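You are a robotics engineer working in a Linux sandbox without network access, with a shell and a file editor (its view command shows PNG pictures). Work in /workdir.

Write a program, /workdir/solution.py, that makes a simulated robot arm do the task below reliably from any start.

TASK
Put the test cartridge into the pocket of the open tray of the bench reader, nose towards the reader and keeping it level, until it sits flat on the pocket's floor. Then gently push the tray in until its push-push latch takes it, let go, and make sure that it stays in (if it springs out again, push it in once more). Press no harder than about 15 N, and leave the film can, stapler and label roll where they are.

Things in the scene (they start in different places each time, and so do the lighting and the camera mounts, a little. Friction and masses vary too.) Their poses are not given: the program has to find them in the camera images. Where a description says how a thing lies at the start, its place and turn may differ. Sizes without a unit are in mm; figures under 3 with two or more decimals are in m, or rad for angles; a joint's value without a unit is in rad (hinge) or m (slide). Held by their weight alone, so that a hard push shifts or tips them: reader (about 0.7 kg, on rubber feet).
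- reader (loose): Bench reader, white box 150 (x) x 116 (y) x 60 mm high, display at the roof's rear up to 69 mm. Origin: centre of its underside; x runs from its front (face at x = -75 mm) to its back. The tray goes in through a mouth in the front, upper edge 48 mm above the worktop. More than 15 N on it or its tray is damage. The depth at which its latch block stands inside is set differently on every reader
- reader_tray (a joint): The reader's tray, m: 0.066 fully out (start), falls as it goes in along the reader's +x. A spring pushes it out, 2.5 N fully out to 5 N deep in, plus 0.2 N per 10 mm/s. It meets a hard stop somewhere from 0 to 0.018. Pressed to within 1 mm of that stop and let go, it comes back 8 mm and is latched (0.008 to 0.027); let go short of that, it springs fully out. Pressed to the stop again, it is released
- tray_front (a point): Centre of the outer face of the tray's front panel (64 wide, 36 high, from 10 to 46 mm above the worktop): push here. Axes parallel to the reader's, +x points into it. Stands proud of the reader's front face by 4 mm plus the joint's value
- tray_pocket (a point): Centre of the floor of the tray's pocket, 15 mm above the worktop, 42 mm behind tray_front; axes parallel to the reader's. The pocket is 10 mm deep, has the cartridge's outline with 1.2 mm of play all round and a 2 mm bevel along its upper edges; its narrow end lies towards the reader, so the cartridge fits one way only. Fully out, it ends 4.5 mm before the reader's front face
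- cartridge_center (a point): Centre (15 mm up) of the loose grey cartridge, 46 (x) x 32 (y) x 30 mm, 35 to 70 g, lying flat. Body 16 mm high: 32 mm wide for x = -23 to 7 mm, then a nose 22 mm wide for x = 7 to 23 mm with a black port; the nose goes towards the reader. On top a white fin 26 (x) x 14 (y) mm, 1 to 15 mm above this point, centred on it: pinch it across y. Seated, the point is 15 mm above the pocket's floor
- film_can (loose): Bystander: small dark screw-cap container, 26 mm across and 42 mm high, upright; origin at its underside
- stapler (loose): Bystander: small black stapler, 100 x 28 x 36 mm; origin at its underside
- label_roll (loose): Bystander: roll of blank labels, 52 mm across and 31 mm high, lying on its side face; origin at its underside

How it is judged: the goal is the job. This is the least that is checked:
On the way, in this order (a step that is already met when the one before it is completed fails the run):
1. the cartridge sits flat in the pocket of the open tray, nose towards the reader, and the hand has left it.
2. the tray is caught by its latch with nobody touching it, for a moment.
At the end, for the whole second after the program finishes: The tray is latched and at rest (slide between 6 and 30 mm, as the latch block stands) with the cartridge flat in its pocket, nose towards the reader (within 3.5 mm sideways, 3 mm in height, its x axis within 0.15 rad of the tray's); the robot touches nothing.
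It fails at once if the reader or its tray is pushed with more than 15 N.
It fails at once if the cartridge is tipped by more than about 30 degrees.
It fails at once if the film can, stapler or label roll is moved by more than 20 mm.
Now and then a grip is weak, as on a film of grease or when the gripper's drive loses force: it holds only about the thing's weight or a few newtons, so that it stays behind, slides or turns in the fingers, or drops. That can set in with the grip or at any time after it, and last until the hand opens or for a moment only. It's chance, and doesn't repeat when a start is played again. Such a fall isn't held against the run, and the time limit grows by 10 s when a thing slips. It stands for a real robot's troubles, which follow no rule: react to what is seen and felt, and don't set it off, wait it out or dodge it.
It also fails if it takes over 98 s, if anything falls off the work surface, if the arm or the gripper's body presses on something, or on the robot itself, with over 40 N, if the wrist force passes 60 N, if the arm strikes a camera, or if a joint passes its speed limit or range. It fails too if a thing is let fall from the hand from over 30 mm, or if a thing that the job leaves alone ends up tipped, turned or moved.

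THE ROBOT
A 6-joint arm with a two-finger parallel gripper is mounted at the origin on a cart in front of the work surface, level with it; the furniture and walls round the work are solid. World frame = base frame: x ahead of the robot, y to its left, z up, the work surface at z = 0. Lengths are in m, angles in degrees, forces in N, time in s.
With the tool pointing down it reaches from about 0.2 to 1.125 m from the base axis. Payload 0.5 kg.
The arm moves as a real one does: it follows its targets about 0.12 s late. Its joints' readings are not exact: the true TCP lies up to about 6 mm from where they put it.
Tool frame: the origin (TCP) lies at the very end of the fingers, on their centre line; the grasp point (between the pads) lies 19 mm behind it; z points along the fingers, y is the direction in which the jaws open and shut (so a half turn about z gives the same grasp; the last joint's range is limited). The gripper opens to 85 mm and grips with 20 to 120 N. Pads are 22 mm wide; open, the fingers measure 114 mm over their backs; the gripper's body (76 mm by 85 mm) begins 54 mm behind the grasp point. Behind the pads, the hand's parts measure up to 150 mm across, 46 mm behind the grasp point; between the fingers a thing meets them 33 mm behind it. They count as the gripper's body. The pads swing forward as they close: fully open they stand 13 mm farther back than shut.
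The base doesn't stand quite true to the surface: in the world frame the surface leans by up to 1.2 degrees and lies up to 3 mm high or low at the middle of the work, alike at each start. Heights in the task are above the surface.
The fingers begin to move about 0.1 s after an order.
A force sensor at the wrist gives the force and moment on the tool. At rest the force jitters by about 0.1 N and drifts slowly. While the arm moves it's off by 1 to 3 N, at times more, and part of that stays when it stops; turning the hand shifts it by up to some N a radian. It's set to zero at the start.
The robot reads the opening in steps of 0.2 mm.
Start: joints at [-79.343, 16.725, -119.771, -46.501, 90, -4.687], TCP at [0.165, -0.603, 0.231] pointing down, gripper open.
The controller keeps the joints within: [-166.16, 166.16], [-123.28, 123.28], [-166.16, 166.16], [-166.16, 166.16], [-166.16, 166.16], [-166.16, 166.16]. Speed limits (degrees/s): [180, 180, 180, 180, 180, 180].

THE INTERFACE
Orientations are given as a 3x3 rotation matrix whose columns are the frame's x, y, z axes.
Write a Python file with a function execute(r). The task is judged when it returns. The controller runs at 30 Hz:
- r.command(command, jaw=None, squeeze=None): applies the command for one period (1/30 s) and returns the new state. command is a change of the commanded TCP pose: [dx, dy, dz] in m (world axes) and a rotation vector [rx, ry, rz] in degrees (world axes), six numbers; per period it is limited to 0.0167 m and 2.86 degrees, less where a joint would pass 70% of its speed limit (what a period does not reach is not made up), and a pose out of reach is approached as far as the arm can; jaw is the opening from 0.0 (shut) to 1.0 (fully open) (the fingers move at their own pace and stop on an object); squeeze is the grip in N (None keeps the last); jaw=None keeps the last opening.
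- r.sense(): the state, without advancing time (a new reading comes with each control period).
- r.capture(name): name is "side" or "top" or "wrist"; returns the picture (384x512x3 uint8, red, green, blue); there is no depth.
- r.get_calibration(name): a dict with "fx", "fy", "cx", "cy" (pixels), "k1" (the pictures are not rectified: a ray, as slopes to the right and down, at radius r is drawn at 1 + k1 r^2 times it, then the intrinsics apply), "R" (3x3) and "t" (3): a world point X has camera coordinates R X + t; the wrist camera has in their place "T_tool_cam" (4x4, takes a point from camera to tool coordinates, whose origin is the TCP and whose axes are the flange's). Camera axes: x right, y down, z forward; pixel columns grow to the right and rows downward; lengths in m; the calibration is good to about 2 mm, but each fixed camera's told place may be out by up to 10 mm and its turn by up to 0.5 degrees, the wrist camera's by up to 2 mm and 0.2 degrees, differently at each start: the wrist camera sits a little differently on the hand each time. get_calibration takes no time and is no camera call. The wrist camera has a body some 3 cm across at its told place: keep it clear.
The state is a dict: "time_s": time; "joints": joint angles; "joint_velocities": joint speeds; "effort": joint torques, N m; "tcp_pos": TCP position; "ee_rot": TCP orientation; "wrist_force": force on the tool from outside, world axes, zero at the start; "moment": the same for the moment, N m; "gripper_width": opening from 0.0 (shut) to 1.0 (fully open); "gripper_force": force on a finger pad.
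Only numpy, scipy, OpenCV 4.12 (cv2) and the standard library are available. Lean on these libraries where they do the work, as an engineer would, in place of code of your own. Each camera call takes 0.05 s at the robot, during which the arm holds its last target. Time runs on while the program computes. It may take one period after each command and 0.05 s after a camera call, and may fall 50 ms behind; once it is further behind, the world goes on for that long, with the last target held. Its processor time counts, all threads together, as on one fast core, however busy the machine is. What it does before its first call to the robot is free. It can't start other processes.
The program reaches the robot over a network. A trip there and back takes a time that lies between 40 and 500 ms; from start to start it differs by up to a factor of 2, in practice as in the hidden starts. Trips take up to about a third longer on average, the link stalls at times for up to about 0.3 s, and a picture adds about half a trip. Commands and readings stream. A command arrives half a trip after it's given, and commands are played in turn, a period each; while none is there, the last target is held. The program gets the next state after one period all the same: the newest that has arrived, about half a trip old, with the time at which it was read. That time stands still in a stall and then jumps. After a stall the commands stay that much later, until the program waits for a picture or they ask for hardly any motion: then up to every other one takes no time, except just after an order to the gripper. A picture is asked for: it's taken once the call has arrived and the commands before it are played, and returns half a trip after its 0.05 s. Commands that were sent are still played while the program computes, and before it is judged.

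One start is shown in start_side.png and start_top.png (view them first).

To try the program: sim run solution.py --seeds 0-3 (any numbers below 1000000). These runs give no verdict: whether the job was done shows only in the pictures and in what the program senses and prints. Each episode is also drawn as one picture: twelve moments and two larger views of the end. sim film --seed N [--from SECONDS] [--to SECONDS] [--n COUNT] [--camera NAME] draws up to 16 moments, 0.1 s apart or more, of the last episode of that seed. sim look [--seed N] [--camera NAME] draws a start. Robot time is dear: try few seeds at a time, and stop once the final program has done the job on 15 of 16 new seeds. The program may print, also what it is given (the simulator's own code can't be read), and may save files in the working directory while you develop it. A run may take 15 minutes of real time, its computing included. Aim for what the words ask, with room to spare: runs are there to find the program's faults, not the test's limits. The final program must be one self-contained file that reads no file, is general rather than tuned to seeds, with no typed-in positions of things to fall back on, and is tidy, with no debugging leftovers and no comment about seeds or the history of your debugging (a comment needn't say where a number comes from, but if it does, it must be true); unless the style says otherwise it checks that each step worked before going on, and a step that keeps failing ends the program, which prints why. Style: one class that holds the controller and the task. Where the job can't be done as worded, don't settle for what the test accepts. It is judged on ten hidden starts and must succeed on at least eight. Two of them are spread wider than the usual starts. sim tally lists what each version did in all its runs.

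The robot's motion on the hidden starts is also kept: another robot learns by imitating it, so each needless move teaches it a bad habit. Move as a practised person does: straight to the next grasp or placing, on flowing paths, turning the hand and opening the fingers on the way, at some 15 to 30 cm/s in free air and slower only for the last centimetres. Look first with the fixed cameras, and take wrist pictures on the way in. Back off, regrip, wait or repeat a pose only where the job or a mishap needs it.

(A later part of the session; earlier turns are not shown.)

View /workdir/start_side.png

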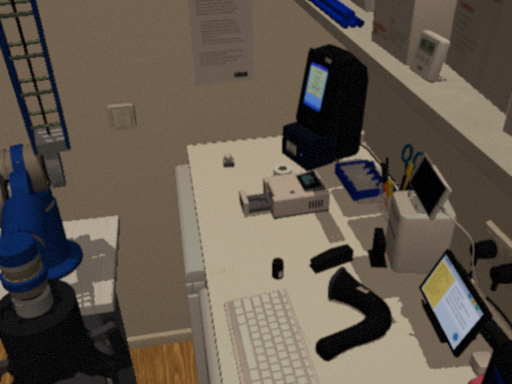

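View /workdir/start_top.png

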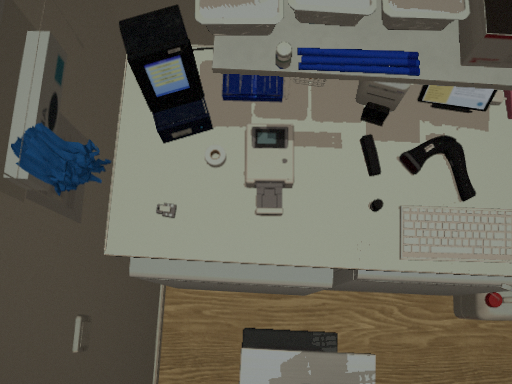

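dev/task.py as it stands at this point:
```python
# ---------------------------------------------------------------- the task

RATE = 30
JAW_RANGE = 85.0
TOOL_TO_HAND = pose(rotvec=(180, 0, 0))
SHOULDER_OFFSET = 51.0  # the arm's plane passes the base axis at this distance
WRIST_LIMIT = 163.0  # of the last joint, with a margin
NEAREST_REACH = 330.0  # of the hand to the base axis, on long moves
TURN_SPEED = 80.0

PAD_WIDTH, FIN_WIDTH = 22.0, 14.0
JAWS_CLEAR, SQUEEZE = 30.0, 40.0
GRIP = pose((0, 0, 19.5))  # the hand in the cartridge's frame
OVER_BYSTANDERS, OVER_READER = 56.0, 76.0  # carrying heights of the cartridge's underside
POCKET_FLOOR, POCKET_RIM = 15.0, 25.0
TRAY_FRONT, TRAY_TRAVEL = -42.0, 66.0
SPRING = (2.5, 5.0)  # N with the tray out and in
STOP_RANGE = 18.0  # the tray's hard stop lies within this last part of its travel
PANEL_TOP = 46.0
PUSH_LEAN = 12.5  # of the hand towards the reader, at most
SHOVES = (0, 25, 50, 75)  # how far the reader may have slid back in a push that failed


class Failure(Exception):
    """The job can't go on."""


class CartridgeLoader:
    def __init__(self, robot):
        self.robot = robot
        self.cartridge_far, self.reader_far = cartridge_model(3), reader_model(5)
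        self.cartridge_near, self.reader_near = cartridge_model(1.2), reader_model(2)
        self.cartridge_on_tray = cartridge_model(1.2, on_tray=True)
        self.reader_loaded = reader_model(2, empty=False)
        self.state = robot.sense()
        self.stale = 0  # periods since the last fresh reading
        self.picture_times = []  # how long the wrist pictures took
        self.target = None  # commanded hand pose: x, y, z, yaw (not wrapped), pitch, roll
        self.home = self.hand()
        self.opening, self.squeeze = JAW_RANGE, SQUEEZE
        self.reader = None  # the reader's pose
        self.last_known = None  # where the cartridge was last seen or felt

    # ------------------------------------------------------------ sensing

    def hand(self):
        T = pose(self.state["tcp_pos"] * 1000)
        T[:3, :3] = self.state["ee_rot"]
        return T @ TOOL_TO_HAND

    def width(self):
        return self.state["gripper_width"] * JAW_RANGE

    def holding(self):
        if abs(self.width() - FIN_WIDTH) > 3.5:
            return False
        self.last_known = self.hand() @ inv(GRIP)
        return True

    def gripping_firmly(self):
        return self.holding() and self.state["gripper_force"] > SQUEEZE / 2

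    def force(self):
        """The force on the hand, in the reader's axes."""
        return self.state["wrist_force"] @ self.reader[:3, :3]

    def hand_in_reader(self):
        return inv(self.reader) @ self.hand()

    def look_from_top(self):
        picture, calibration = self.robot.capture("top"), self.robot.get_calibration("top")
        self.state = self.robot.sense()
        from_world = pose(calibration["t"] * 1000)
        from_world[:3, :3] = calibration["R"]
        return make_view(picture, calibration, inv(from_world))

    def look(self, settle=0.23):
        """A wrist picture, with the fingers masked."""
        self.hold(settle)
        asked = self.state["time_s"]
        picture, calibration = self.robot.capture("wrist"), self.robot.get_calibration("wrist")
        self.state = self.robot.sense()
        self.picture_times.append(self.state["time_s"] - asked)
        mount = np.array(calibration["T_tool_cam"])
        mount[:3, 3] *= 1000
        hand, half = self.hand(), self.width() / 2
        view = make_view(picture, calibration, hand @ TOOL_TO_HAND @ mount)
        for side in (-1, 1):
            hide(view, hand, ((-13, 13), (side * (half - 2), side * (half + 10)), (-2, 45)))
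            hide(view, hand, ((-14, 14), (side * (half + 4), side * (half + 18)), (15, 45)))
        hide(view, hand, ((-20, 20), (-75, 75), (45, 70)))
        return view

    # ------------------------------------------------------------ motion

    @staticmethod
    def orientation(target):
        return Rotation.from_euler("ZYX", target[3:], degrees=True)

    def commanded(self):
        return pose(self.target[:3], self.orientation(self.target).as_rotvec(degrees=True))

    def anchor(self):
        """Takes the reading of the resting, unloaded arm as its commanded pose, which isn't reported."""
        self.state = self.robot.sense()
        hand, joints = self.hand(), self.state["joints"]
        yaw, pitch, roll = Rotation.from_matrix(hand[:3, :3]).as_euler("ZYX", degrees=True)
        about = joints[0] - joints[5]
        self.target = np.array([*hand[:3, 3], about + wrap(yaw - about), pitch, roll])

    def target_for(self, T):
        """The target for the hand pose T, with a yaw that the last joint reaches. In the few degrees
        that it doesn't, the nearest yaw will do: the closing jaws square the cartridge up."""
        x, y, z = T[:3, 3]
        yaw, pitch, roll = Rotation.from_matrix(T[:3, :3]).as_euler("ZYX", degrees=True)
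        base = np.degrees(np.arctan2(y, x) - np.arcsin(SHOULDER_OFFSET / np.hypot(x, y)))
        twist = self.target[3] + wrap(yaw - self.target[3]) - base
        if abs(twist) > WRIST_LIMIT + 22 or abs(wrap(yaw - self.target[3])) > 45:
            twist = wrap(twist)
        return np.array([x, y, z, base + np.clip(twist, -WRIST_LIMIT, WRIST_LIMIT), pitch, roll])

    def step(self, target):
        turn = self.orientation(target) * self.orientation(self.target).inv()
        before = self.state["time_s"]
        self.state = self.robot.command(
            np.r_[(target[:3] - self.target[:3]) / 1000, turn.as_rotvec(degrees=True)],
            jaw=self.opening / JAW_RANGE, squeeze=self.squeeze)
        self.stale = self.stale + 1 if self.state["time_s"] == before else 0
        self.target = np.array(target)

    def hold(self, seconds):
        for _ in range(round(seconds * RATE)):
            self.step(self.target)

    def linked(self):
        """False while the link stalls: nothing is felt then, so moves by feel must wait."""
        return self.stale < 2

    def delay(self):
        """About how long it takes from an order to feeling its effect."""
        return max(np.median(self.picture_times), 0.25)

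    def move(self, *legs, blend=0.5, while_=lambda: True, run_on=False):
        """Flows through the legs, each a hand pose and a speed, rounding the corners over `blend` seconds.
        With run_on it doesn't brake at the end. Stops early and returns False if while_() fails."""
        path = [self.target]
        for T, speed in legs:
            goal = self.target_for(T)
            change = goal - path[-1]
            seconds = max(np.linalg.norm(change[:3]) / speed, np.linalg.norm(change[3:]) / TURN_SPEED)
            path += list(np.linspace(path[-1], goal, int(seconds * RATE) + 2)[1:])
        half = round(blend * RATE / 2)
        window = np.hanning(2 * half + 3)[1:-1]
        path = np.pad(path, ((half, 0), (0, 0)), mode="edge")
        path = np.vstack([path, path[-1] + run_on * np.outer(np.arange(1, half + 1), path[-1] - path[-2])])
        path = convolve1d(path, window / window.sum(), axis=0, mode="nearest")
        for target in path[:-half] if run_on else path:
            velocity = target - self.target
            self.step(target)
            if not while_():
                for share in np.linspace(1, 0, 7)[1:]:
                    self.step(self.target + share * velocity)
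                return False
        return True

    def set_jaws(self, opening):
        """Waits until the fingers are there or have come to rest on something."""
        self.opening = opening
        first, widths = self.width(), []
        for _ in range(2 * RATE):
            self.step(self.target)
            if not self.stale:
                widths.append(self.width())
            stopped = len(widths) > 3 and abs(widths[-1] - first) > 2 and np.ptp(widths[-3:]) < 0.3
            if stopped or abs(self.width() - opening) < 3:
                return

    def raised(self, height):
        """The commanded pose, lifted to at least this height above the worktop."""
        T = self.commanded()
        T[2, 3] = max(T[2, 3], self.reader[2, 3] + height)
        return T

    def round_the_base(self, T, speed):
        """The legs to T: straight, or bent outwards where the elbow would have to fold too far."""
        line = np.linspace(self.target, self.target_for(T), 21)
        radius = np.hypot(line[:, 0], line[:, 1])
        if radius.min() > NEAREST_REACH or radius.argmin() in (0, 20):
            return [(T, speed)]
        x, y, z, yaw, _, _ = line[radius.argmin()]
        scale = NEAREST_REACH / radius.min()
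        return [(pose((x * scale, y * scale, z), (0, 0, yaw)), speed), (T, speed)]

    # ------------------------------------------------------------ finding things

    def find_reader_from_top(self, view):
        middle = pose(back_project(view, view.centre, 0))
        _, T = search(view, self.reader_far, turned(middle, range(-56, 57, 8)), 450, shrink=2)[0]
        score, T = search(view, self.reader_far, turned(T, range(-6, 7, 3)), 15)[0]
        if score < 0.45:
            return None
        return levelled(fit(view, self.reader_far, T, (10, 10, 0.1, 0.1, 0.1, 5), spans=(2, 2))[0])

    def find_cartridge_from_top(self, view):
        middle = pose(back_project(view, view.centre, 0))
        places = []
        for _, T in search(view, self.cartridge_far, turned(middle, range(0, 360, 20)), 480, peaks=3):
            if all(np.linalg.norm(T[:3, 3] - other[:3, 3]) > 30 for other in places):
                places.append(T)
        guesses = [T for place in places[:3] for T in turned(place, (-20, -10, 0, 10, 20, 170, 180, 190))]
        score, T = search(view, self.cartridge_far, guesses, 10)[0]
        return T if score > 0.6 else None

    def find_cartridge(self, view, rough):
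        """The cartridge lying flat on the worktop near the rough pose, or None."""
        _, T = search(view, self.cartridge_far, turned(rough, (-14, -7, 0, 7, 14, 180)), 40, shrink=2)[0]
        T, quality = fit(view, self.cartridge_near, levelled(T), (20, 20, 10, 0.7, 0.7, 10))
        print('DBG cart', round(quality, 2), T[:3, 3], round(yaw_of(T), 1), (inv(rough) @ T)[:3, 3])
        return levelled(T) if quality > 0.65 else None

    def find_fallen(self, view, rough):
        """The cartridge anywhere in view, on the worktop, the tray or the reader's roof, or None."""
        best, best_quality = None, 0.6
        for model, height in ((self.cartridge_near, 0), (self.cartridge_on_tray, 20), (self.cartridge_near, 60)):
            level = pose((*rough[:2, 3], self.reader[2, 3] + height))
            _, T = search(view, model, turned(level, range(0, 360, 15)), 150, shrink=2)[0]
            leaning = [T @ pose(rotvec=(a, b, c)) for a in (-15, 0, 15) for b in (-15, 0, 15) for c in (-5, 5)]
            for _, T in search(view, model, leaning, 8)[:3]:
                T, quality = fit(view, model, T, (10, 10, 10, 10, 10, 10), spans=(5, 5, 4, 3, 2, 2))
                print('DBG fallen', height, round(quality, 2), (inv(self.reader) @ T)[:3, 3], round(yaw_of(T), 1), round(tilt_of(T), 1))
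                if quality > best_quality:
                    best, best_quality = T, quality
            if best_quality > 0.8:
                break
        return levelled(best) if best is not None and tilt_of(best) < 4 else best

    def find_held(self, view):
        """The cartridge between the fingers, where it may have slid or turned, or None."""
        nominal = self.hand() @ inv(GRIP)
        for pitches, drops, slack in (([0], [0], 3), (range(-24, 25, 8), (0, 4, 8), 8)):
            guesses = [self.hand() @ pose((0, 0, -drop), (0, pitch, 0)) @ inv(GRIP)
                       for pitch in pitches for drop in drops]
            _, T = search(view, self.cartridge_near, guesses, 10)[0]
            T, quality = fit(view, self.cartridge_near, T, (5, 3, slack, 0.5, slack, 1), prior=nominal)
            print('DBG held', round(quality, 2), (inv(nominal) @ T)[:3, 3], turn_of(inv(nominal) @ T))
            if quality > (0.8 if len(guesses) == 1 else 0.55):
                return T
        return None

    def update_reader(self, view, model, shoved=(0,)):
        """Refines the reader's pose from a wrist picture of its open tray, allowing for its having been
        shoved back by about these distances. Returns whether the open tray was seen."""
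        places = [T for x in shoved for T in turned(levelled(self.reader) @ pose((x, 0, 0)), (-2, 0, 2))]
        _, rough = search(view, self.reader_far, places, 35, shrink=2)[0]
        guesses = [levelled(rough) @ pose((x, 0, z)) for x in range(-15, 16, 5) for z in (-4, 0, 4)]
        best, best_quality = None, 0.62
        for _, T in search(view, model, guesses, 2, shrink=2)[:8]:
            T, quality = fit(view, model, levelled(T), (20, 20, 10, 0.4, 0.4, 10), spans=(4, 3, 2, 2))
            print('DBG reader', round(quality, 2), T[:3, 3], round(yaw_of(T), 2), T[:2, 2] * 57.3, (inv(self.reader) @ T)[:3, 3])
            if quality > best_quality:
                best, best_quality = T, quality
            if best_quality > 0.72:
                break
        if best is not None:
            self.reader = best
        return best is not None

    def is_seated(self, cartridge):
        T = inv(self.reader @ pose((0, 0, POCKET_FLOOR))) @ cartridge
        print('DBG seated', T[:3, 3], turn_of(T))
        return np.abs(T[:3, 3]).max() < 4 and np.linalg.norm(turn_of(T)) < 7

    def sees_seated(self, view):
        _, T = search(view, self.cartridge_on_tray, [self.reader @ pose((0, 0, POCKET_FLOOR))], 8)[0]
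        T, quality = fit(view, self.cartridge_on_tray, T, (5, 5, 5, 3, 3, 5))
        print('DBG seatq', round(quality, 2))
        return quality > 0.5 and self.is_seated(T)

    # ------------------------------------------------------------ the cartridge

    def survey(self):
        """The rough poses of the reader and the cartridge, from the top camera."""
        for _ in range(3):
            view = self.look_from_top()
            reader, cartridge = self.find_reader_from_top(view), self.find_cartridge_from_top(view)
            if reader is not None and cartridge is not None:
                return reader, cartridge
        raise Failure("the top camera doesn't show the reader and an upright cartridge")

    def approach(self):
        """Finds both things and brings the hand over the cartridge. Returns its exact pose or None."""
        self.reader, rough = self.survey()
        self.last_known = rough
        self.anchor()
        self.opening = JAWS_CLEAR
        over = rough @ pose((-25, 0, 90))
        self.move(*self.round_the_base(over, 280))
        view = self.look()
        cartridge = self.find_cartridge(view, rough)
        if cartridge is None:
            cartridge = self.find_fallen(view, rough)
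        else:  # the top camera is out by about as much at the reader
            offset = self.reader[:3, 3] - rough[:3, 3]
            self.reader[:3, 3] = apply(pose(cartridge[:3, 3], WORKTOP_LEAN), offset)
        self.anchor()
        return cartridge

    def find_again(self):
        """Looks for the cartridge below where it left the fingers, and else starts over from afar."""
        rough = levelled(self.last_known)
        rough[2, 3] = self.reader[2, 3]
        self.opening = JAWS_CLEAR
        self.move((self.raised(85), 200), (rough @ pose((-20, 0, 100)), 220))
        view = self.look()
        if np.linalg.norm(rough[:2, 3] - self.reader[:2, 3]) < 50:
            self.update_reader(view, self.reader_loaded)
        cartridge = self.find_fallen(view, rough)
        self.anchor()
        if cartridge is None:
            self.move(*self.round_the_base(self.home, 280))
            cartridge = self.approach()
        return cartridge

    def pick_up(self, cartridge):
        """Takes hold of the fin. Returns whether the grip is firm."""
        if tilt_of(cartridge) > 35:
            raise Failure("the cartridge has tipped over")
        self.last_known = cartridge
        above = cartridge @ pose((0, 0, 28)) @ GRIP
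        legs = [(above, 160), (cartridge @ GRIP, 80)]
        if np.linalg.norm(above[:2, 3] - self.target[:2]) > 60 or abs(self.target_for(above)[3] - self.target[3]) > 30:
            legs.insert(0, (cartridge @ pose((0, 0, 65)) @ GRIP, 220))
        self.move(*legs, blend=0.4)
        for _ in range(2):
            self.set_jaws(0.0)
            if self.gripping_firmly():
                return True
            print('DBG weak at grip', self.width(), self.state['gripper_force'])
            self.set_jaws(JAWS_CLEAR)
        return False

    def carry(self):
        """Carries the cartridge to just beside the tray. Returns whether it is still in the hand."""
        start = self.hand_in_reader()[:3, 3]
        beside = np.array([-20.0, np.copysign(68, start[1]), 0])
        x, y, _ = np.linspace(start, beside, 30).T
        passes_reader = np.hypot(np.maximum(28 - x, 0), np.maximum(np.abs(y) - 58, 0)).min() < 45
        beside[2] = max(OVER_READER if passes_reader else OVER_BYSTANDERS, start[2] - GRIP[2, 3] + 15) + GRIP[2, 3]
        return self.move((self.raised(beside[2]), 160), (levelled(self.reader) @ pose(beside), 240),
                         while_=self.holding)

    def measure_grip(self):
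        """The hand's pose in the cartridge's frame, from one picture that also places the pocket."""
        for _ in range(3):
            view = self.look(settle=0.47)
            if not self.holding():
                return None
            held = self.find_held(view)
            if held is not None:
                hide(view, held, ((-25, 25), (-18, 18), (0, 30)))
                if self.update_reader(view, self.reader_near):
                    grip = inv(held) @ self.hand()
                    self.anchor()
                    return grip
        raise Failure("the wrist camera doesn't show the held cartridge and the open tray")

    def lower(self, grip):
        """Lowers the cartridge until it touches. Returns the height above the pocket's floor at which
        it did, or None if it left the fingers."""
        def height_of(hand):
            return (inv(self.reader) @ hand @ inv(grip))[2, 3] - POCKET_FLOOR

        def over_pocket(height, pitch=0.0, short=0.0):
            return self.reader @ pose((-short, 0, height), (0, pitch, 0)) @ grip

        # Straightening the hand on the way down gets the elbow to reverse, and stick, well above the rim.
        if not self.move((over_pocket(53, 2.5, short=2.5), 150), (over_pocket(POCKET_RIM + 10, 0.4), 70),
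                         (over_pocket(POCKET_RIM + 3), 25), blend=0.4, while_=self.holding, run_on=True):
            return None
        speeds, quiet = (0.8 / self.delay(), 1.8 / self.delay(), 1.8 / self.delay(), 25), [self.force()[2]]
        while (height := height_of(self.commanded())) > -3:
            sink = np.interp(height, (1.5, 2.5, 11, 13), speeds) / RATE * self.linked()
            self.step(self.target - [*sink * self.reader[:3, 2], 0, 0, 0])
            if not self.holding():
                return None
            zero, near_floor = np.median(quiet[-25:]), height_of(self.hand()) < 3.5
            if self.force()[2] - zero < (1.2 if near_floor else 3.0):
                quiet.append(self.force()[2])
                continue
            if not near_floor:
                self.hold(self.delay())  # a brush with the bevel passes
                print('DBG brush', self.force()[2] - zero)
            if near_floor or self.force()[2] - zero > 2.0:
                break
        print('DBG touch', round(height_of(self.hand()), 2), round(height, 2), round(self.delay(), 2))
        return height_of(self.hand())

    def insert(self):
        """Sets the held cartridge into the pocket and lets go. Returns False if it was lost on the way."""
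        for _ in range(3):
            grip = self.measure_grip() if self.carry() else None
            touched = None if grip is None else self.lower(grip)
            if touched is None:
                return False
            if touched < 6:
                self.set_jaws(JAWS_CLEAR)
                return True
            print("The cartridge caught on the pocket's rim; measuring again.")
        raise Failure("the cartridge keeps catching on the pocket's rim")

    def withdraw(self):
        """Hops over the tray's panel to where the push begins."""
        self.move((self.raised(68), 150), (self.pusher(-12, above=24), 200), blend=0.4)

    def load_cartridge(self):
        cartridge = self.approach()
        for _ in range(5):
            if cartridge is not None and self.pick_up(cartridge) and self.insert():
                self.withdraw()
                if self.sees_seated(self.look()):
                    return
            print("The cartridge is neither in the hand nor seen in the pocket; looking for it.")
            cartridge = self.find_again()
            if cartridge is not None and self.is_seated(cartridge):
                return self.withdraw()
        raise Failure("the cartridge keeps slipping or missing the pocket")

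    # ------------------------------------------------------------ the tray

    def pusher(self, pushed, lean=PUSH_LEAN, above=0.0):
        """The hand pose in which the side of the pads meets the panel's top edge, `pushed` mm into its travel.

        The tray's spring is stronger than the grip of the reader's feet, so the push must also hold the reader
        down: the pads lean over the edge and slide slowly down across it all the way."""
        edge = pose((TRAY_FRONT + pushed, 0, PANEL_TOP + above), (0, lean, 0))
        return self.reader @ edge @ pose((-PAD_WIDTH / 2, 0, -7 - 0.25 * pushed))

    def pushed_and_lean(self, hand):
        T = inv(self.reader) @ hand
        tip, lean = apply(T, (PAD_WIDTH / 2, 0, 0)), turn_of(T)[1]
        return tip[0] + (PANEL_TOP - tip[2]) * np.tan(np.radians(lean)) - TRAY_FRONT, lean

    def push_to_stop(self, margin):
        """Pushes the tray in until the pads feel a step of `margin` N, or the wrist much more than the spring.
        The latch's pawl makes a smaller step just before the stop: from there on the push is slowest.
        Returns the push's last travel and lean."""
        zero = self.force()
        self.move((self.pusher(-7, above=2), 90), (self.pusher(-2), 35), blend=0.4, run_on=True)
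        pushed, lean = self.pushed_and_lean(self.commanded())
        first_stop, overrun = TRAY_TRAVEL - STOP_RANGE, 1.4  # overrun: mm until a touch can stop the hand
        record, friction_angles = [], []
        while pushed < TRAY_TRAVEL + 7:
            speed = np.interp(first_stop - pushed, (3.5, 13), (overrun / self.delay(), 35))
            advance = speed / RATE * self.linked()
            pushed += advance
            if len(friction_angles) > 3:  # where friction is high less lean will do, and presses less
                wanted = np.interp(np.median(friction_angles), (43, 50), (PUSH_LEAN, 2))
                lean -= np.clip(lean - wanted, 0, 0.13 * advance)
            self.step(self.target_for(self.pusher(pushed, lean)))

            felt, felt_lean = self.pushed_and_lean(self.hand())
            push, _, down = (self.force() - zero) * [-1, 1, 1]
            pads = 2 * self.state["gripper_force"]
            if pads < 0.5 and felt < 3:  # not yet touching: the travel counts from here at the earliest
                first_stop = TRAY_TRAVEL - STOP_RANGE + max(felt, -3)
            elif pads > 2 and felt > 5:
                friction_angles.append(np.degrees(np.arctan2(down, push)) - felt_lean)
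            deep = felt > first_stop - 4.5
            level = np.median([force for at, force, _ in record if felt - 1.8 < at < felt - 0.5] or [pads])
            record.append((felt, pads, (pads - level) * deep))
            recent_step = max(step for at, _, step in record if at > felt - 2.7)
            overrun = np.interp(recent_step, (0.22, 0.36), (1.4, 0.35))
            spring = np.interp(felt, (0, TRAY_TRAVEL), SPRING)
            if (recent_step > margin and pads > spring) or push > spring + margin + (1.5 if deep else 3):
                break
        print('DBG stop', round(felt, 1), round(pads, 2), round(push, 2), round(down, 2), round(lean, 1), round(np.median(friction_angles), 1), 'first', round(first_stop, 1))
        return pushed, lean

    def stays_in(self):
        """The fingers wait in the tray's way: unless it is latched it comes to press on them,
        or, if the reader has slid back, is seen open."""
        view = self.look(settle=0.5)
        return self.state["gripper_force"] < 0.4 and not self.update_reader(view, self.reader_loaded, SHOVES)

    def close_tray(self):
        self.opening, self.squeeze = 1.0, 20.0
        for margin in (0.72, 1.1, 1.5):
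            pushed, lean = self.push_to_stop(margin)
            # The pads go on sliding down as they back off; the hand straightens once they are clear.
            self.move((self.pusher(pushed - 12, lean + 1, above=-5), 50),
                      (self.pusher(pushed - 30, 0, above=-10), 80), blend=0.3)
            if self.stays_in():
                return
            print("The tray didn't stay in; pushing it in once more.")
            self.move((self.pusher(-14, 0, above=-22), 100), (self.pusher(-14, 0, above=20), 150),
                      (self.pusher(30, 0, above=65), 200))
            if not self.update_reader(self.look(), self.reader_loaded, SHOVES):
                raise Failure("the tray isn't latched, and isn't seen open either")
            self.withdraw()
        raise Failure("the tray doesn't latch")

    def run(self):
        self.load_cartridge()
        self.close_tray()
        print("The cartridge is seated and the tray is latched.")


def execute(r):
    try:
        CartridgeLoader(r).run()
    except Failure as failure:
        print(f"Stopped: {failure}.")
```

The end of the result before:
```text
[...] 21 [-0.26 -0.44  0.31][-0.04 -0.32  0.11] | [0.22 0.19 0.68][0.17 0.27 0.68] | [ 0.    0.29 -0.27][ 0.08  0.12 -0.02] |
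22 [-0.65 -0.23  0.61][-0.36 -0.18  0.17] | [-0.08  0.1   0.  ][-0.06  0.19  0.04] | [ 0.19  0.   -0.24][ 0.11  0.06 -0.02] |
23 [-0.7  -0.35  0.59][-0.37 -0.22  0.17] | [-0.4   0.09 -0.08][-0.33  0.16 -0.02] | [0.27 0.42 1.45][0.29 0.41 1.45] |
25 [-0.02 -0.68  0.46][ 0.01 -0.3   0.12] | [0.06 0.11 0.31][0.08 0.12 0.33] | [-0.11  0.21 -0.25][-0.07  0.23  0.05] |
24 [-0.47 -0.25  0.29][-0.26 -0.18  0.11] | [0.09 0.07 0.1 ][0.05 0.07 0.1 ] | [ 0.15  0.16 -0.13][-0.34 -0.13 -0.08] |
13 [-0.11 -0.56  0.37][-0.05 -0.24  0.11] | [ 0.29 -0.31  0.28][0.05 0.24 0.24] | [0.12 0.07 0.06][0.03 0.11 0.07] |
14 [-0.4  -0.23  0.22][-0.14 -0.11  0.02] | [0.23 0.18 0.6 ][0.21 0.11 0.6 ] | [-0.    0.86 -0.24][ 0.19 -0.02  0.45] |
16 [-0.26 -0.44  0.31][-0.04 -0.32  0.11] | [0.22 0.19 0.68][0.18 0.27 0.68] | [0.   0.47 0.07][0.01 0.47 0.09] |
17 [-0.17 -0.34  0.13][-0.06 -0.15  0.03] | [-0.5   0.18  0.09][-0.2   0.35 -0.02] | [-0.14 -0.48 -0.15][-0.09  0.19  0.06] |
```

```bash
cd /workdir/dev; python3 - <<'E'
s=open('task.py').read()
def rep(a,b):
    global s
    assert s.count(a)==1,a
    s=s.replace(a,b)
def between(a,b,new):
    global s
    i=s.index(a); j=s.index(b,i); s=s[:i]+new+s[j:]
between("    def anchor","    def target_for",'''    def anchor(self, trust=1.0):
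        """The commanded pose isn't reported: corrects it by the reading of the resting, unloaded arm.
        A small difference may be mere stiction, and counts by `trust`."""
        self.state = self.robot.sense()
        hand, joints = self.hand(), self.state["joints"]
        yaw, pitch, roll = Rotation.from_matrix(hand[:3, :3]).as_euler("ZYX", degrees=True)
        about = joints[0] - joints[5]
        error = np.array([*hand[:3, 3], about + wrap(yaw - about), pitch, roll]) - self.target
        self.target = self.target + error * (trust if np.abs(error).max() < 2.5 else 1)

''')
rep("self.target = None  #","self.target = np.zeros(6)  #")
rep('''                    self.anchor()
                    return grip''','''                    self.anchor(trust=0.4)
                    return grip''')
rep('''        cartridge = self.find_fallen(view, rough)
        self.anchor()
        if cartridge is None:
            self.move(*self.round''','''        cartridge = self.find_fallen(view, rough)
        self.anchor(trust=0.4)
        if cartridge is None:
            self.move(*self.round''')
rep('''        T[2, 3] = max(T[2, 3], self.reader[2, 3] + height)
''','''        T[2, 3] += max(height - (inv(self.reader) @ T)[2, 3], 0)
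''')
between("    def hand_in_reader","    def look_from_top","")
rep("start = self.hand_in_reader()[:3, 3]","start = (inv(self.reader) @ self.commanded())[:3, 3]")
rep("np.copysign(68,","np.copysign(66,")
rep('''class Failure(Exception):
    """The job can't go on."""


''','')
s=s.replace("raise Failure(","raise RuntimeError(").replace("except Failure as failure","except RuntimeError as failure")
rep('''class CartridgeLoader:
''','''class CartridgeLoader:
    """The arm's controller and the task. A step that keeps failing raises RuntimeError."""

''')
open('task.py','w').write(s)
E
cat head.py task.py | grep -v "print('DBG" > ../solution.py; cat head.py task.py wrap.py > run.py; cat ../solution.py; awk 'length>120' ../solution.py
```

```text
"""Loads the test cartridge into the bench reader's tray and latches the tray.

The top camera finds both things roughly; wrist pictures on the way in give their exact poses, by
fitting the edges of simple box models. The cartridge is set down and the tray pushed home by feel.
Lengths are in mm and angles in degrees. The hand frame is the tool frame with z up: its origin is
the TCP and the wrist camera sits on its +x side.
"""
from types import SimpleNamespace

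import cv2
import numpy as np
from scipy.ndimage import convolve1d, map_coordinates
from scipy.spatial.transform import Rotation

cv2.setNumThreads(1)

WORKTOP_LEAN = (0.9, 0.2, 0.0)  # rotation vector: the worktop against the robot's base

# ---------------------------------------------------------------- poses (4x4, mm and degrees)


def pose(xyz=(0, 0, 0), rotvec=(0, 0, 0)):
    T = np.eye(4)
    T[:3, :3] = Rotation.from_rotvec(rotvec, degrees=True).as_matrix()
    T[:3, 3] = xyz
    return T


def apply(T, points):
    return np.asarray(points, float) @ T[:3, :3].T + T[:3, 3]


def turn_of(T):
    return Rotation.from_matrix(T[:3, :3]).as_rotvec(degrees=True)


def yaw_of(T):
    return np.degrees(np.arctan2(T[1, 0], T[0, 0]))


def wrap(angle):
    return (angle + 180) % 360 - 180


def unit(v):
    return v / (np.linalg.norm(v, axis=-1, keepdims=True) + 1e-12)


inv = np.linalg.inv

# ---------------------------------------------------------------- models of the things

WHITE, GREY, BLACK, TEAL = 1.0, 0.45, 0.12, 0.42
WALL_CONTRAST = 0.3  # log of how much brighter level faces are than walls


def make_model(step, boxes, discs, creases=(), ground=WHITE):
    """Samples, every `step` mm, the edges of a thing made of boxes (x range, y range, z range, shade,
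    edge radius), discs lying on them (centre, radius, shade) and creases, where a level face turns
    into a darker wall (start, end, the wall's normal, box)."""
    rows = []  # point, direction, the two faces' normals, rounding, part, length, is a crease
    axes = np.eye(3)

    def add_line(start, end, n1, n2, rounding, part, crease):
        start, span = np.array(start, float), np.subtract(end, start)
        length = np.linalg.norm(span)
        count = max(1, round(length / step))
        for share in (np.arange(count) + 0.5) / count:
            rows.append([*start + share * span, *unit(span), *n1, *n2, rounding, part, length / count, crease])

    for part, (*ranges, _, rounding) in enumerate(boxes):
        core = np.array(ranges, float) + [rounding, -rounding]
        for along, i, j in np.ndindex(3, 2, 2):
            a, b = (along + 1) % 3, (along + 2) % 3
            ends = axes[a] * core[a, i] + axes[b] * core[b, j] + np.outer(core[along], axes[along])
            add_line(*ends, axes[a] * (2 * i - 1), axes[b] * (2 * j - 1), rounding, part, False)
    for part, (centre, radius, _) in enumerate(discs, len(boxes)):
        count = max(8, round(2 * np.pi * radius / step))
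        for angle in np.arange(count) * 2 * np.pi / count:
            out = np.array([np.cos(angle), np.sin(angle), 0])
            rows.append([*centre + radius * out, *np.cross(axes[2], out), *out, *out, 0, part,
                         2 * np.pi * radius / count, False])
    for start, end, wall, part in creases:
        add_line(start, end, wall, axes[2], 0, part, True)
    rows = np.array(rows)
    bounds = np.array([box[:3] for box in boxes], float)
    return SimpleNamespace(
        low=bounds[..., 0], high=bounds[..., 1], discs=discs,
        shade=np.array([box[3] for box in boxes] + [disc[2] for disc in discs] + [ground]),
        point=rows[:, :3], along=rows[:, 3:6], n1=rows[:, 6:9], n2=rows[:, 9:12], rounding=rows[:, 12:13],
        part=rows[:, 13].astype(int), length=rows[:, 14], crease=rows[:, 15] > 0)


def cartridge_model(step, on_tray=False):
    """Origin: the centre of the underside. On the tray, which is as grey, its outline doesn't show."""
    boxes = [((-23, 7), (-16, 16), (0, 16), GREY, 1.5),
             ((3, 23), (-11, 11), (0, 16), GREY, 1.5),
             ((-13, 13), (-7, 7), (15.5, 30), WHITE, 1.0)]
    discs = [((17.8, 0, 16), 3.1, BLACK)]
    discs += [((x, y, 16), radius, WHITE) for x, radius in ((-4.1, 2.5), (-14.1, 3.5)) for y in (-11.5, 11.5)]
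    return make_model(step, boxes, discs, ground=GREY if on_tray else WHITE)


def reader_model(step, empty=True):
    """Origin: on the worktop below the pocket's centre when the tray is fully out."""
    boxes = [((-28.2, 50), (-31.15, 31.15), (12, 25), GREY, 0),  # tray
             ((-42, -28.2), (-32, 32), (10, 46), WHITE, 1.5),  # its front panel
             ((35.5, 178), (-58, 58), (51.3, 57.4), WHITE, 2),  # roof
             ((28, 178), (-58, -35), (2, 57), WHITE, 4),  # cheeks
             ((28, 178), (35, 58), (2, 57), WHITE, 4),
             ((114.8, 165), (-43, 43), (57.4, 61), GREY, 0),  # display: housing, glass, screen
             ((117, 162), (-36, 36), (61, 63), BLACK, 0),
             ((126, 152.5), (-14.5, 30.5), (63, 63.2), TEAL, 0)]
    creases = [((-28.3, -29, 45.5), (-28.3, 29, 45.5), (1, 0, 0), 1)]
    if empty:  # the pocket's walls, below their bevel
        creases.append(((-24.2, -16, 23), (-24.2, 16, 23), (1, 0, 0), 0))
        for side in (-1, 1):
            creases.append(((-23, 17.2 * side, 23), (7, 17.2 * side, 23), (0, -side, 0), 0))
            creases.append(((10, 12.2 * side, 23), (23, 12.2 * side, 23), (0, -side, 0), 0))
    return make_model(step, boxes, [((83.3, -35.2, 57.4), 5.6, GREY)], creases)


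def part_hit(model, eye, points):
    """The part of the model that each ray from the eye through a point meets first (-1: none)."""
    rays = points - eye + 1e-9
    a, b = (model.low - eye) / rays[:, None], (model.high - eye) / rays[:, None]
    near, far = np.minimum(a, b).max(2), np.maximum(a, b).min(2)
    near[near > far] = np.inf
    part, depth = near.argmin(1), near.min(1)
    part[np.isinf(depth)] = -1
    hit = eye + rays * np.minimum(depth, 9)[:, None]
    for index, (centre, radius, _) in enumerate(model.discs, len(model.low)):
        on_disc = (np.abs(hit[:, 2] - centre[2]) < 0.01) & (np.linalg.norm(hit - centre, axis=1) < radius)
        part[on_disc] = index
    return part


# ---------------------------------------------------------------- pictures


def make_view(picture, calibration, camera_pose):
    grey = cv2.cvtColor(picture.astype(np.float32), cv2.COLOR_RGB2GRAY)
    return SimpleNamespace(
        grey=grey, pose=camera_pose, from_world=inv(camera_pose), k1=calibration["k1"],
        focal=np.array([calibration["fx"], calibration["fy"]]),
        centre=np.array([calibration["cx"], calibration["cy"]]),
        hidden=np.zeros(grey.shape, np.uint8))


def project(view, T, points):
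    seen = apply(view.from_world @ T, points)
    slope = seen[..., :2] / seen[..., 2:]
    r2 = np.minimum((slope ** 2).sum(-1, keepdims=True), 1.0)
    return slope * (1 + view.k1 * r2) * view.focal + view.centre


def back_project(view, pixel, z):
    """The world point at height z that is drawn at the pixel."""
    drawn = ((np.asarray(pixel, float) - view.centre) / view.focal).reshape(1, 1, 2)
    slope = cv2.undistortPoints(drawn, np.eye(3), np.array([view.k1, 0, 0, 0])).ravel()
    ray = view.pose[:3, :3] @ [*slope, 1]
    return view.pose[:3, 3] + ray * (z - view.pose[2, 3]) / ray[2]


def hide(view, T, box):
    """Leaves the part of the picture that a box at pose T covers out of all fits."""
    corners = np.stack(np.meshgrid(*box), -1).reshape(-1, 3)
    cv2.fillConvexPoly(view.hidden, cv2.convexHull(project(view, T, corners).astype(np.int32)), 1)


def visible_edges(view, model, T):
    """Edge samples of the model at pose T that should show: their points, pixels, normals in the
    picture (towards the bright side) and strengths."""
    eye = apply(inv(T), view.pose[:3, 3])
    out = unit(np.cross(model.along, model.point - eye))
    out *= np.sign((out * (model.n1 + model.n2)).sum(1, keepdims=True))
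    outline = ((out * model.n1).sum(1) > 0) & ((out * model.n2).sum(1) > 0)
    wall_shows = (unit(eye - model.point) * model.n1).sum(1) > 0.15
    keep = np.flatnonzero(np.where(model.crease, wall_shows, outline))
    crease, rounding = model.crease[keep], model.rounding[keep]
    out = np.where(crease[:, None], -model.n1[keep], out[keep])
    point = model.point[keep] + rounding * out
    inner = part_hit(model, eye, point - 0.5 * out)
    outer = part_hit(model, eye, point + (0.5 + 0.42 * rounding) * out)
    contrast = np.where(crease, WALL_CONTRAST, np.log(model.shade[outer] / model.shade[inner]))
    pixel = project(view, T, point)
    tangent = project(view, T, point + model.along[keep]) - pixel
    normal = unit(tangent[:, ::-1] * [1, -1])
    normal *= np.sign((normal * (project(view, T, point + out) - pixel)).sum(1) * contrast)[:, None]
    height, width = view.grey.shape
    good = (inner == model.part[keep]) & (np.abs(contrast) > 0.2)
    good &= (pixel > 3).all(1) & (pixel < [width - 4, height - 4]).all(1)
    good[good] = view.hidden[tuple(pixel[good].round().astype(int).T[::-1])] == 0
    strength = np.abs(contrast) * model.length[keep] * np.linalg.norm(tangent, axis=1)
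    return point[good], pixel[good], normal[good], strength[good], keep[good]


def soften(gradient):
    return gradient / (np.linalg.norm(gradient, axis=2, keepdims=True) + 0.06)


def search(view, model, guesses, reach, shrink=1, peaks=1):
    """Slides the edge pattern of each guessed pose over the picture, up to reach mm.
    Returns (score, pose) pairs, the best first, up to `peaks` of them for a guess."""
    small = cv2.resize(view.grey, None, fx=1 / shrink, fy=1 / shrink, interpolation=cv2.INTER_AREA)
    small = cv2.GaussianBlur(np.log(small + 8), (0, 0), 0.6)
    field = soften(np.dstack(np.gradient(small)[::-1]))
    found = []
    for T in guesses:
        _, pixel, normal, strength, _ = visible_edges(view, model, T)
        if len(pixel) < 10:
            continue
        pixel = (pixel + 0.5) / shrink - 0.5
        corner = np.floor(pixel.min(0)).astype(int) - 2
        size = np.ceil(pixel.max(0)).astype(int) + 3 - corner
        pattern = np.zeros((size[1], size[0], 2), np.float32)
        cell, share = np.divmod(pixel - corner, 1)
        for side in np.ndindex(2, 2):
            weight = np.abs(1 - share - side).prod(1) * strength / shrink
            np.add.at(pattern, tuple((cell.astype(int) + side).T[::-1]), normal * weight[:, None])
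        pattern = soften(cv2.GaussianBlur(pattern, (0, 0), 0.8))
        per_mm = view.focal[0] / np.linalg.norm(T[:3, 3] - view.pose[:3, 3]) / shrink
        slide = int(reach * per_mm) + 1
        low, high = np.maximum(corner - slide, 0), corner + size + slide
        window = field[low[1]:high[1], low[0]:high[0]]
        if window.shape[0] < size[1] or window.shape[1] < size[0]:
            continue
        scores = cv2.matchTemplate(window, pattern, cv2.TM_CCORR_NORMED)
        anchor = apply(T, (0, 0, 20))
        for _ in range(peaks):
            _, score, _, at = cv2.minMaxLoc(scores)
            cv2.circle(scores, at, round(20 * per_mm), 0, -1)
            moved = project(view, np.eye(4), anchor) + (low + at - corner) * shrink
            found.append((score, pose(back_project(view, moved, anchor[2]) - anchor) @ T))
    return sorted(found, key=lambda pair: -pair[0]) or [(0.0, guesses[0])]


def measure(view, pixel, normal, span):
    """How far along each normal the picture's nearest strong dark-to-bright step lies, in pixels."""
    steps = np.arange(-span - 1, span + 1.01, 0.5)
    line = pixel[:, None] + steps[:, None] * normal[:, None]
    tangent = normal[:, None, ::-1] * [1, -1]
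    profile = sum(map_coordinates(view.grey, (line + k * tangent).T[::-1], order=1, mode="nearest").T
                  for k in (-1, 0, 1)) / 3
    rise = profile[:, 2:] - profile[:, :-2]
    relative = rise / (profile[:, 1:-1] + 8)
    peak = (rise[:, 1:-1] >= rise[:, :-2]) & (rise[:, 1:-1] > rise[:, 2:])
    merit = peak * np.minimum(relative[:, 1:-1], 0.3) * np.exp(-0.5 * (steps[2:-2] / span) ** 2)
    rows, best = np.arange(len(pixel)), merit.argmax(1) + 1
    before, at, after = (rise[rows, best + k] for k in (-1, 0, 1))
    offset = steps[best + 1] + 0.25 * (after - before) / np.maximum(2 * at - before - after, 1e-6)
    valid = merit.max(1) > 0.05
    return np.where(valid, offset, 0), valid


def fit(view, model, start, sigma, prior=None, spans=(5, 4, 3, 2, 2)):
    """Fits the model's edges to the picture. sigma says how far the pose may lie from the prior, in the
    prior's axes (3 x mm, 3 x degrees). Returns the pose and the share of edges found in their place."""
    prior = start if prior is None else prior
    delta = inv(prior) @ start
    x, sigma = np.r_[delta[:3, 3], turn_of(delta)], np.asarray(sigma, float)

    def at(x):
        return prior @ pose(x[:3], x[3:])

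    for span in spans:
        point, pixel, normal, _, _ = visible_edges(view, model, at(x))
        if len(point) < 10:
            return start, 0.0
        offset, valid = measure(view, pixel, normal, span)
        jacobian = np.stack([((project(view, at(x + 0.01 * e), point) - pixel) * normal).sum(1) / 0.01
                             for e in np.eye(6)], 1)
        step = np.zeros(6)
        for _ in range(5):
            error = offset - jacobian @ step
            weight = valid / (1 + (error / (0.25 * span)) ** 2) ** 1.5 / 0.6 ** 2
            step = np.linalg.solve(jacobian.T @ (weight[:, None] * jacobian) + np.diag(sigma ** -2.0),
                                   jacobian.T @ (weight * offset) - x / sigma ** 2)
        x = x + step
    return at(x), float(np.mean(valid & (np.abs(offset - jacobian @ step) < 0.8)))


def turned(T, angles):
    return [T @ pose(rotvec=(0, 0, angle)) for angle in angles]


def tilt_of(T):
    return np.degrees(np.arccos(min(T[2, 2], 1.0)))


def levelled(T):
    """The pose laid flat on the worktop's slope."""
    return pose(T[:3, 3], WORKTOP_LEAN) @ pose(rotvec=(0, 0, yaw_of(T)))


# ---------------------------------------------------------------- the task

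RATE = 30
JAW_RANGE = 85.0
TOOL_TO_HAND = pose(rotvec=(180, 0, 0))
SHOULDER_OFFSET = 51.0  # the arm's plane passes the base axis at this distance
WRIST_LIMIT = 163.0  # of the last joint, with a margin
NEAREST_REACH = 330.0  # of the hand to the base axis, on long moves
TURN_SPEED = 80.0

PAD_WIDTH, FIN_WIDTH = 22.0, 14.0
JAWS_CLEAR, SQUEEZE = 30.0, 40.0
GRIP = pose((0, 0, 19.5))  # the hand in the cartridge's frame
OVER_BYSTANDERS, OVER_READER = 56.0, 76.0  # carrying heights of the cartridge's underside
POCKET_FLOOR, POCKET_RIM = 15.0, 25.0
TRAY_FRONT, TRAY_TRAVEL = -42.0, 66.0
SPRING = (2.5, 5.0)  # N with the tray out and in
STOP_RANGE = 18.0  # the tray's hard stop lies within this last part of its travel
PANEL_TOP = 46.0
PUSH_LEAN = 12.5  # of the hand towards the reader, at most
SHOVES = (0, 25, 50, 75)  # how far the reader may have slid back in a push that failed


class CartridgeLoader:
< truncated lines 320-509 >
...ridge_near, levelled(T), (20, 20, 10, 0.7, 0.7, 10))
        return levelled(T) if quality > 0.65 else None

    def find_fallen(self, view, rough):
        """The cartridge anywhere in view, on the worktop, the tray or the reader's roof, or None."""
        best, best_quality = None, 0.6
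        for model, height in ((self.cartridge_near, 0), (self.cartridge_on_tray, 20), (self.cartridge_near, 60)):
            level = pose((*rough[:2, 3], self.reader[2, 3] + height))
            _, T = search(view, model, turned(level, range(0, 360, 15)), 150, shrink=2)[0]
            leaning = [T @ pose(rotvec=(a, b, c)) for a in (-15, 0, 15) for b in (-15, 0, 15) for c in (-5, 5)]
            for _, T in search(view, model, leaning, 8)[:3]:
                T, quality = fit(view, model, T, (10, 10, 10, 10, 10, 10), spans=(5, 5, 4, 3, 2, 2))
                if quality > best_quality:
                    best, best_quality = T, quality
            if best_quality > 0.8:
                break
        return levelled(best) if best is not None and tilt_of(best) < 4 else best

    def find_held(self, view):
        """The cartridge between the fingers, where it may have slid or turned, or None."""
        nominal = self.hand() @ inv(GRIP)
        for pitches, drops, slack in (([0], [0], 3), (range(-24, 25, 8), (0, 4, 8), 8)):
            guesses = [self.hand() @ pose((0, 0, -drop), (0, pitch, 0)) @ inv(GRIP)
                       for pitch in pitches for drop in drops]
            _, T = search(view, self.cartridge_near, guesses, 10)[0]
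            T, quality = fit(view, self.cartridge_near, T, (5, 3, slack, 0.5, slack, 1), prior=nominal)
            if quality > (0.8 if len(guesses) == 1 else 0.55):
                return T
        return None

    def update_reader(self, view, model, shoved=(0,)):
        """Refines the reader's pose from a wrist picture of its open tray, allowing for its having been
        shoved back by about these distances. Returns whether the open tray was seen."""
        places = [T for x in shoved for T in turned(levelled(self.reader) @ pose((x, 0, 0)), (-2, 0, 2))]
        _, rough = search(view, self.reader_far, places, 35, shrink=2)[0]
        guesses = [levelled(rough) @ pose((x, 0, z)) for x in range(-15, 16, 5) for z in (-4, 0, 4)]
        best, best_quality = None, 0.62
        for _, T in search(view, model, guesses, 2, shrink=2)[:8]:
            T, quality = fit(view, model, levelled(T), (20, 20, 10, 0.4, 0.4, 10), spans=(4, 3, 2, 2))
            if quality > best_quality:
                best, best_quality = T, quality
            if best_quality > 0.72:
                break
        if best is not None:
            self.reader = best
        return best is not None

    def is_seated(self, cartridge):
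        T = inv(self.reader @ pose((0, 0, POCKET_FLOOR))) @ cartridge
        return np.abs(T[:3, 3]).max() < 4 and np.linalg.norm(turn_of(T)) < 7

    def sees_seated(self, view):
        _, T = search(view, self.cartridge_on_tray, [self.reader @ pose((0, 0, POCKET_FLOOR))], 8)[0]
        T, quality = fit(view, self.cartridge_on_tray, T, (5, 5, 5, 3, 3, 5))
        return quality > 0.5 and self.is_seated(T)

    # ------------------------------------------------------------ the cartridge

    def survey(self):
        """The rough poses of the reader and the cartridge, from the top camera."""
        for _ in range(3):
            view = self.look_from_top()
            reader, cartridge = self.find_reader_from_top(view), self.find_cartridge_from_top(view)
            if reader is not None and cartridge is not None:
                return reader, cartridge
        raise RuntimeError("the top camera doesn't show the reader and an upright cartridge")

    def approach(self):
        """Finds both things and brings the hand over the cartridge. Returns its exact pose or None."""
        self.reader, rough = self.survey()
        self.last_known = rough
        self.anchor()
        self.opening = JAWS_CLEAR
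        over = rough @ pose((-25, 0, 90))
        self.move(*self.round_the_base(over, 280))
        view = self.look()
        cartridge = self.find_cartridge(view, rough)
        if cartridge is None:
            cartridge = self.find_fallen(view, rough)
        else:  # the top camera is out by about as much at the reader
            offset = self.reader[:3, 3] - rough[:3, 3]
            self.reader[:3, 3] = apply(pose(cartridge[:3, 3], WORKTOP_LEAN), offset)
        self.anchor()
        return cartridge

    def find_again(self):
        """Looks for the cartridge below where it left the fingers, and else starts over from afar."""
        rough = levelled(self.last_known)
        rough[2, 3] = self.reader[2, 3]
        self.opening = JAWS_CLEAR
        self.move((self.raised(85), 200), (rough @ pose((-20, 0, 100)), 220))
        view = self.look()
        if np.linalg.norm(rough[:2, 3] - self.reader[:2, 3]) < 50:
            self.update_reader(view, self.reader_loaded)
        cartridge = self.find_fallen(view, rough)
        self.anchor(trust=0.4)
        if cartridge is None:
            self.move(*self.round_the_base(self.home, 280))
            cartridge = self.approach()
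        return cartridge

    def pick_up(self, cartridge):
        """Takes hold of the fin. Returns whether the grip is firm."""
        if tilt_of(cartridge) > 35:
            raise RuntimeError("the cartridge has tipped over")
        self.last_known = cartridge
        above = cartridge @ pose((0, 0, 28)) @ GRIP
        legs = [(above, 160), (cartridge @ GRIP, 80)]
        if np.linalg.norm(above[:2, 3] - self.target[:2]) > 60 or abs(self.target_for(above)[3] - self.target[3]) > 30:
            legs.insert(0, (cartridge @ pose((0, 0, 65)) @ GRIP, 220))
        self.move(*legs, blend=0.4)
        for _ in range(2):
            self.set_jaws(0.0)
            if self.gripping_firmly():
                return True
            self.set_jaws(JAWS_CLEAR)
        return False

    def carry(self):
        """Carries the cartridge to just beside the tray. Returns whether it is still in the hand."""
        start = (inv(self.reader) @ self.commanded())[:3, 3]
        beside = np.array([-20.0, np.copysign(66, start[1]), 0])
        x, y, _ = np.linspace(start, beside, 30).T
        passes_reader = np.hypot(np.maximum(28 - x, 0), np.maximum(np.abs(y) - 58, 0)).min() < 45
        beside[2] = max(OVER_READER if passes_reader else OVER_BYSTANDERS, start[2] - GRIP[2, 3] + 15) + GRIP[2, 3]
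        return self.move((self.raised(beside[2]), 160), (levelled(self.reader) @ pose(beside), 240),
                         while_=self.holding)

    def measure_grip(self):
        """The hand's pose in the cartridge's frame, from one picture that also places the pocket."""
        for _ in range(3):
            view = self.look(settle=0.47)
            if not self.holding():
                return None
            held = self.find_held(view)
            if held is not None:
                hide(view, held, ((-25, 25), (-18, 18), (0, 30)))
                if self.update_reader(view, self.reader_near):
                    grip = inv(held) @ self.hand()
                    self.anchor(trust=0.4)
                    return grip
        raise RuntimeError("the wrist camera doesn't show the held cartridge and the open tray")

    def lower(self, grip):
        """Lowers the cartridge until it touches. Returns the height above the pocket's floor at which
        it did, or None if it left the fingers."""
        def height_of(hand):
            return (inv(self.reader) @ hand @ inv(grip))[2, 3] - POCKET_FLOOR

        def over_pocket(height, pitch=0.0, short=0.0):
            return self.reader @ pose((-short, 0, height), (0, pitch, 0)) @ grip

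        # Straightening the hand on the way down gets the elbow to reverse, and stick, well above the rim.
        if not self.move((over_pocket(53, 2.5, short=2.5), 150), (over_pocket(POCKET_RIM + 10, 0.4), 70),
                         (over_pocket(POCKET_RIM + 3), 25), blend=0.4, while_=self.holding, run_on=True):
            return None
        speeds, quiet = (0.8 / self.delay(), 1.8 / self.delay(), 1.8 / self.delay(), 25), [self.force()[2]]
        while (height := height_of(self.commanded())) > -3:
            sink = np.interp(height, (1.5, 2.5, 11, 13), speeds) / RATE * self.linked()
            self.step(self.target - [*sink * self.reader[:3, 2], 0, 0, 0])
            if not self.holding():
                return None
            zero, near_floor = np.median(quiet[-25:]), height_of(self.hand()) < 3.5
            if self.force()[2] - zero < (1.2 if near_floor else 3.0):
                quiet.append(self.force()[2])
                continue
            if not near_floor:
                self.hold(self.delay())  # a brush with the bevel passes
            if near_floor or self.force()[2] - zero > 2.0:
                break
        return height_of(self.hand())

    def insert(self):
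        """Sets the held cartridge into the pocket and lets go. Returns False if it was lost on the way."""
        for _ in range(3):
            grip = self.measure_grip() if self.carry() else None
            touched = None if grip is None else self.lower(grip)
            if touched is None:
                return False
            if touched < 6:
                self.set_jaws(JAWS_CLEAR)
                return True
            print("The cartridge caught on the pocket's rim; measuring again.")
        raise RuntimeError("the cartridge keeps catching on the pocket's rim")

    def withdraw(self):
        """Hops over the tray's panel to where the push begins."""
        self.move((self.raised(68), 150), (self.pusher(-12, above=24), 200), blend=0.4)

    def load_cartridge(self):
        cartridge = self.approach()
        for _ in range(5):
            if cartridge is not None and self.pick_up(cartridge) and self.insert():
                self.withdraw()
                if self.sees_seated(self.look()):
                    return
            print("The cartridge is neither in the hand nor seen in the pocket; looking for it.")
            cartridge = self.find_again()
            if cartridge is not None and self.is_seated(cartridge):
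                return self.withdraw()
        raise RuntimeError("the cartridge keeps slipping or missing the pocket")

    # ------------------------------------------------------------ the tray

    def pusher(self, pushed, lean=PUSH_LEAN, above=0.0):
        """The hand pose in which the side of the pads meets the panel's top edge, `pushed` mm into its travel.

        The tray's spring is stronger than the grip of the reader's feet, so the push must also hold the reader
        down: the pads lean over the edge and slide slowly down across it all the way."""
        edge = pose((TRAY_FRONT + pushed, 0, PANEL_TOP + above), (0, lean, 0))
        return self.reader @ edge @ pose((-PAD_WIDTH / 2, 0, -7 - 0.25 * pushed))

    def pushed_and_lean(self, hand):
        T = inv(self.reader) @ hand
        tip, lean = apply(T, (PAD_WIDTH / 2, 0, 0)), turn_of(T)[1]
        return tip[0] + (PANEL_TOP - tip[2]) * np.tan(np.radians(lean)) - TRAY_FRONT, lean

    def push_to_stop(self, margin):
        """Pushes the tray in until the pads feel a step of `margin` N, or the wrist much more than the spring.
        The latch's pawl makes a smaller step just before the stop: from there on the push is slowest.
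        Returns the push's last travel and lean."""
        zero = self.force()
        self.move((self.pusher(-7, above=2), 90), (self.pusher(-2), 35), blend=0.4, run_on=True)
        pushed, lean = self.pushed_and_lean(self.commanded())
        first_stop, overrun = TRAY_TRAVEL - STOP_RANGE, 1.4  # overrun: mm until a touch can stop the hand
        record, friction_angles = [], []
        while pushed < TRAY_TRAVEL + 7:
            speed = np.interp(first_stop - pushed, (3.5, 13), (overrun / self.delay(), 35))
            advance = speed / RATE * self.linked()
            pushed += advance
            if len(friction_angles) > 3:  # where friction is high less lean will do, and presses less
                wanted = np.interp(np.median(friction_angles), (43, 50), (PUSH_LEAN, 2))
                lean -= np.clip(lean - wanted, 0, 0.13 * advance)
            self.step(self.target_for(self.pusher(pushed, lean)))

            felt, felt_lean = self.pushed_and_lean(self.hand())
            push, _, down = (self.force() - zero) * [-1, 1, 1]
            pads = 2 * self.state["gripper_force"]
            if pads < 0.5 and felt < 3:  # not yet touching: the travel counts from here at the earliest
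                first_stop = TRAY_TRAVEL - STOP_RANGE + max(felt, -3)
            elif pads > 2 and felt > 5:
                friction_angles.append(np.degrees(np.arctan2(down, push)) - felt_lean)
            deep = felt > first_stop - 4.5
            level = np.median([force for at, force, _ in record if felt - 1.8 < at < felt - 0.5] or [pads])
            record.append((felt, pads, (pads - level) * deep))
            recent_step = max(step for at, _, step in record if at > felt - 2.7)
            overrun = np.interp(recent_step, (0.22, 0.36), (1.4, 0.35))
            spring = np.interp(felt, (0, TRAY_TRAVEL), SPRING)
            if (recent_step > margin and pads > spring) or push > spring + margin + (1.5 if deep else 3):
                break
        return pushed, lean

    def stays_in(self):
        """The fingers wait in the tray's way: unless it is latched it comes to press on them,
        or, if the reader has slid back, is seen open."""
        view = self.look(settle=0.5)
        return self.state["gripper_force"] < 0.4 and not self.update_reader(view, self.reader_loaded, SHOVES)

    def close_tray(self):
        self.opening, self.squeeze = 1.0, 20.0
        for margin in (0.72, 1.1, 1.5):
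            pushed, lean = self.push_to_stop(margin)
            # The pads go on sliding down as they back off; the hand straightens once they are clear.
            self.move((self.pusher(pushed - 12, lean + 1, above=-5), 50),
                      (self.pusher(pushed - 30, 0, above=-10), 80), blend=0.3)
            if self.stays_in():
                return
            print("The tray didn't stay in; pushing it in once more.")
            self.move((self.pusher(-14, 0, above=-22), 100), (self.pusher(-14, 0, above=20), 150),
                      (self.pusher(30, 0, above=65), 200))
            if not self.update_reader(self.look(), self.reader_loaded, SHOVES):
                raise RuntimeError("the tray isn't latched, and isn't seen open either")
            self.withdraw()
        raise RuntimeError("the tray doesn't latch")

    def run(self):
        self.load_cartridge()
        self.close_tray()
        print("The cartridge is seated and the tray is latched.")


def execute(r):
    try:
        CartridgeLoader(r).run()
    except RuntimeError as failure:
        print(f"Stopped: {failure}.")
```

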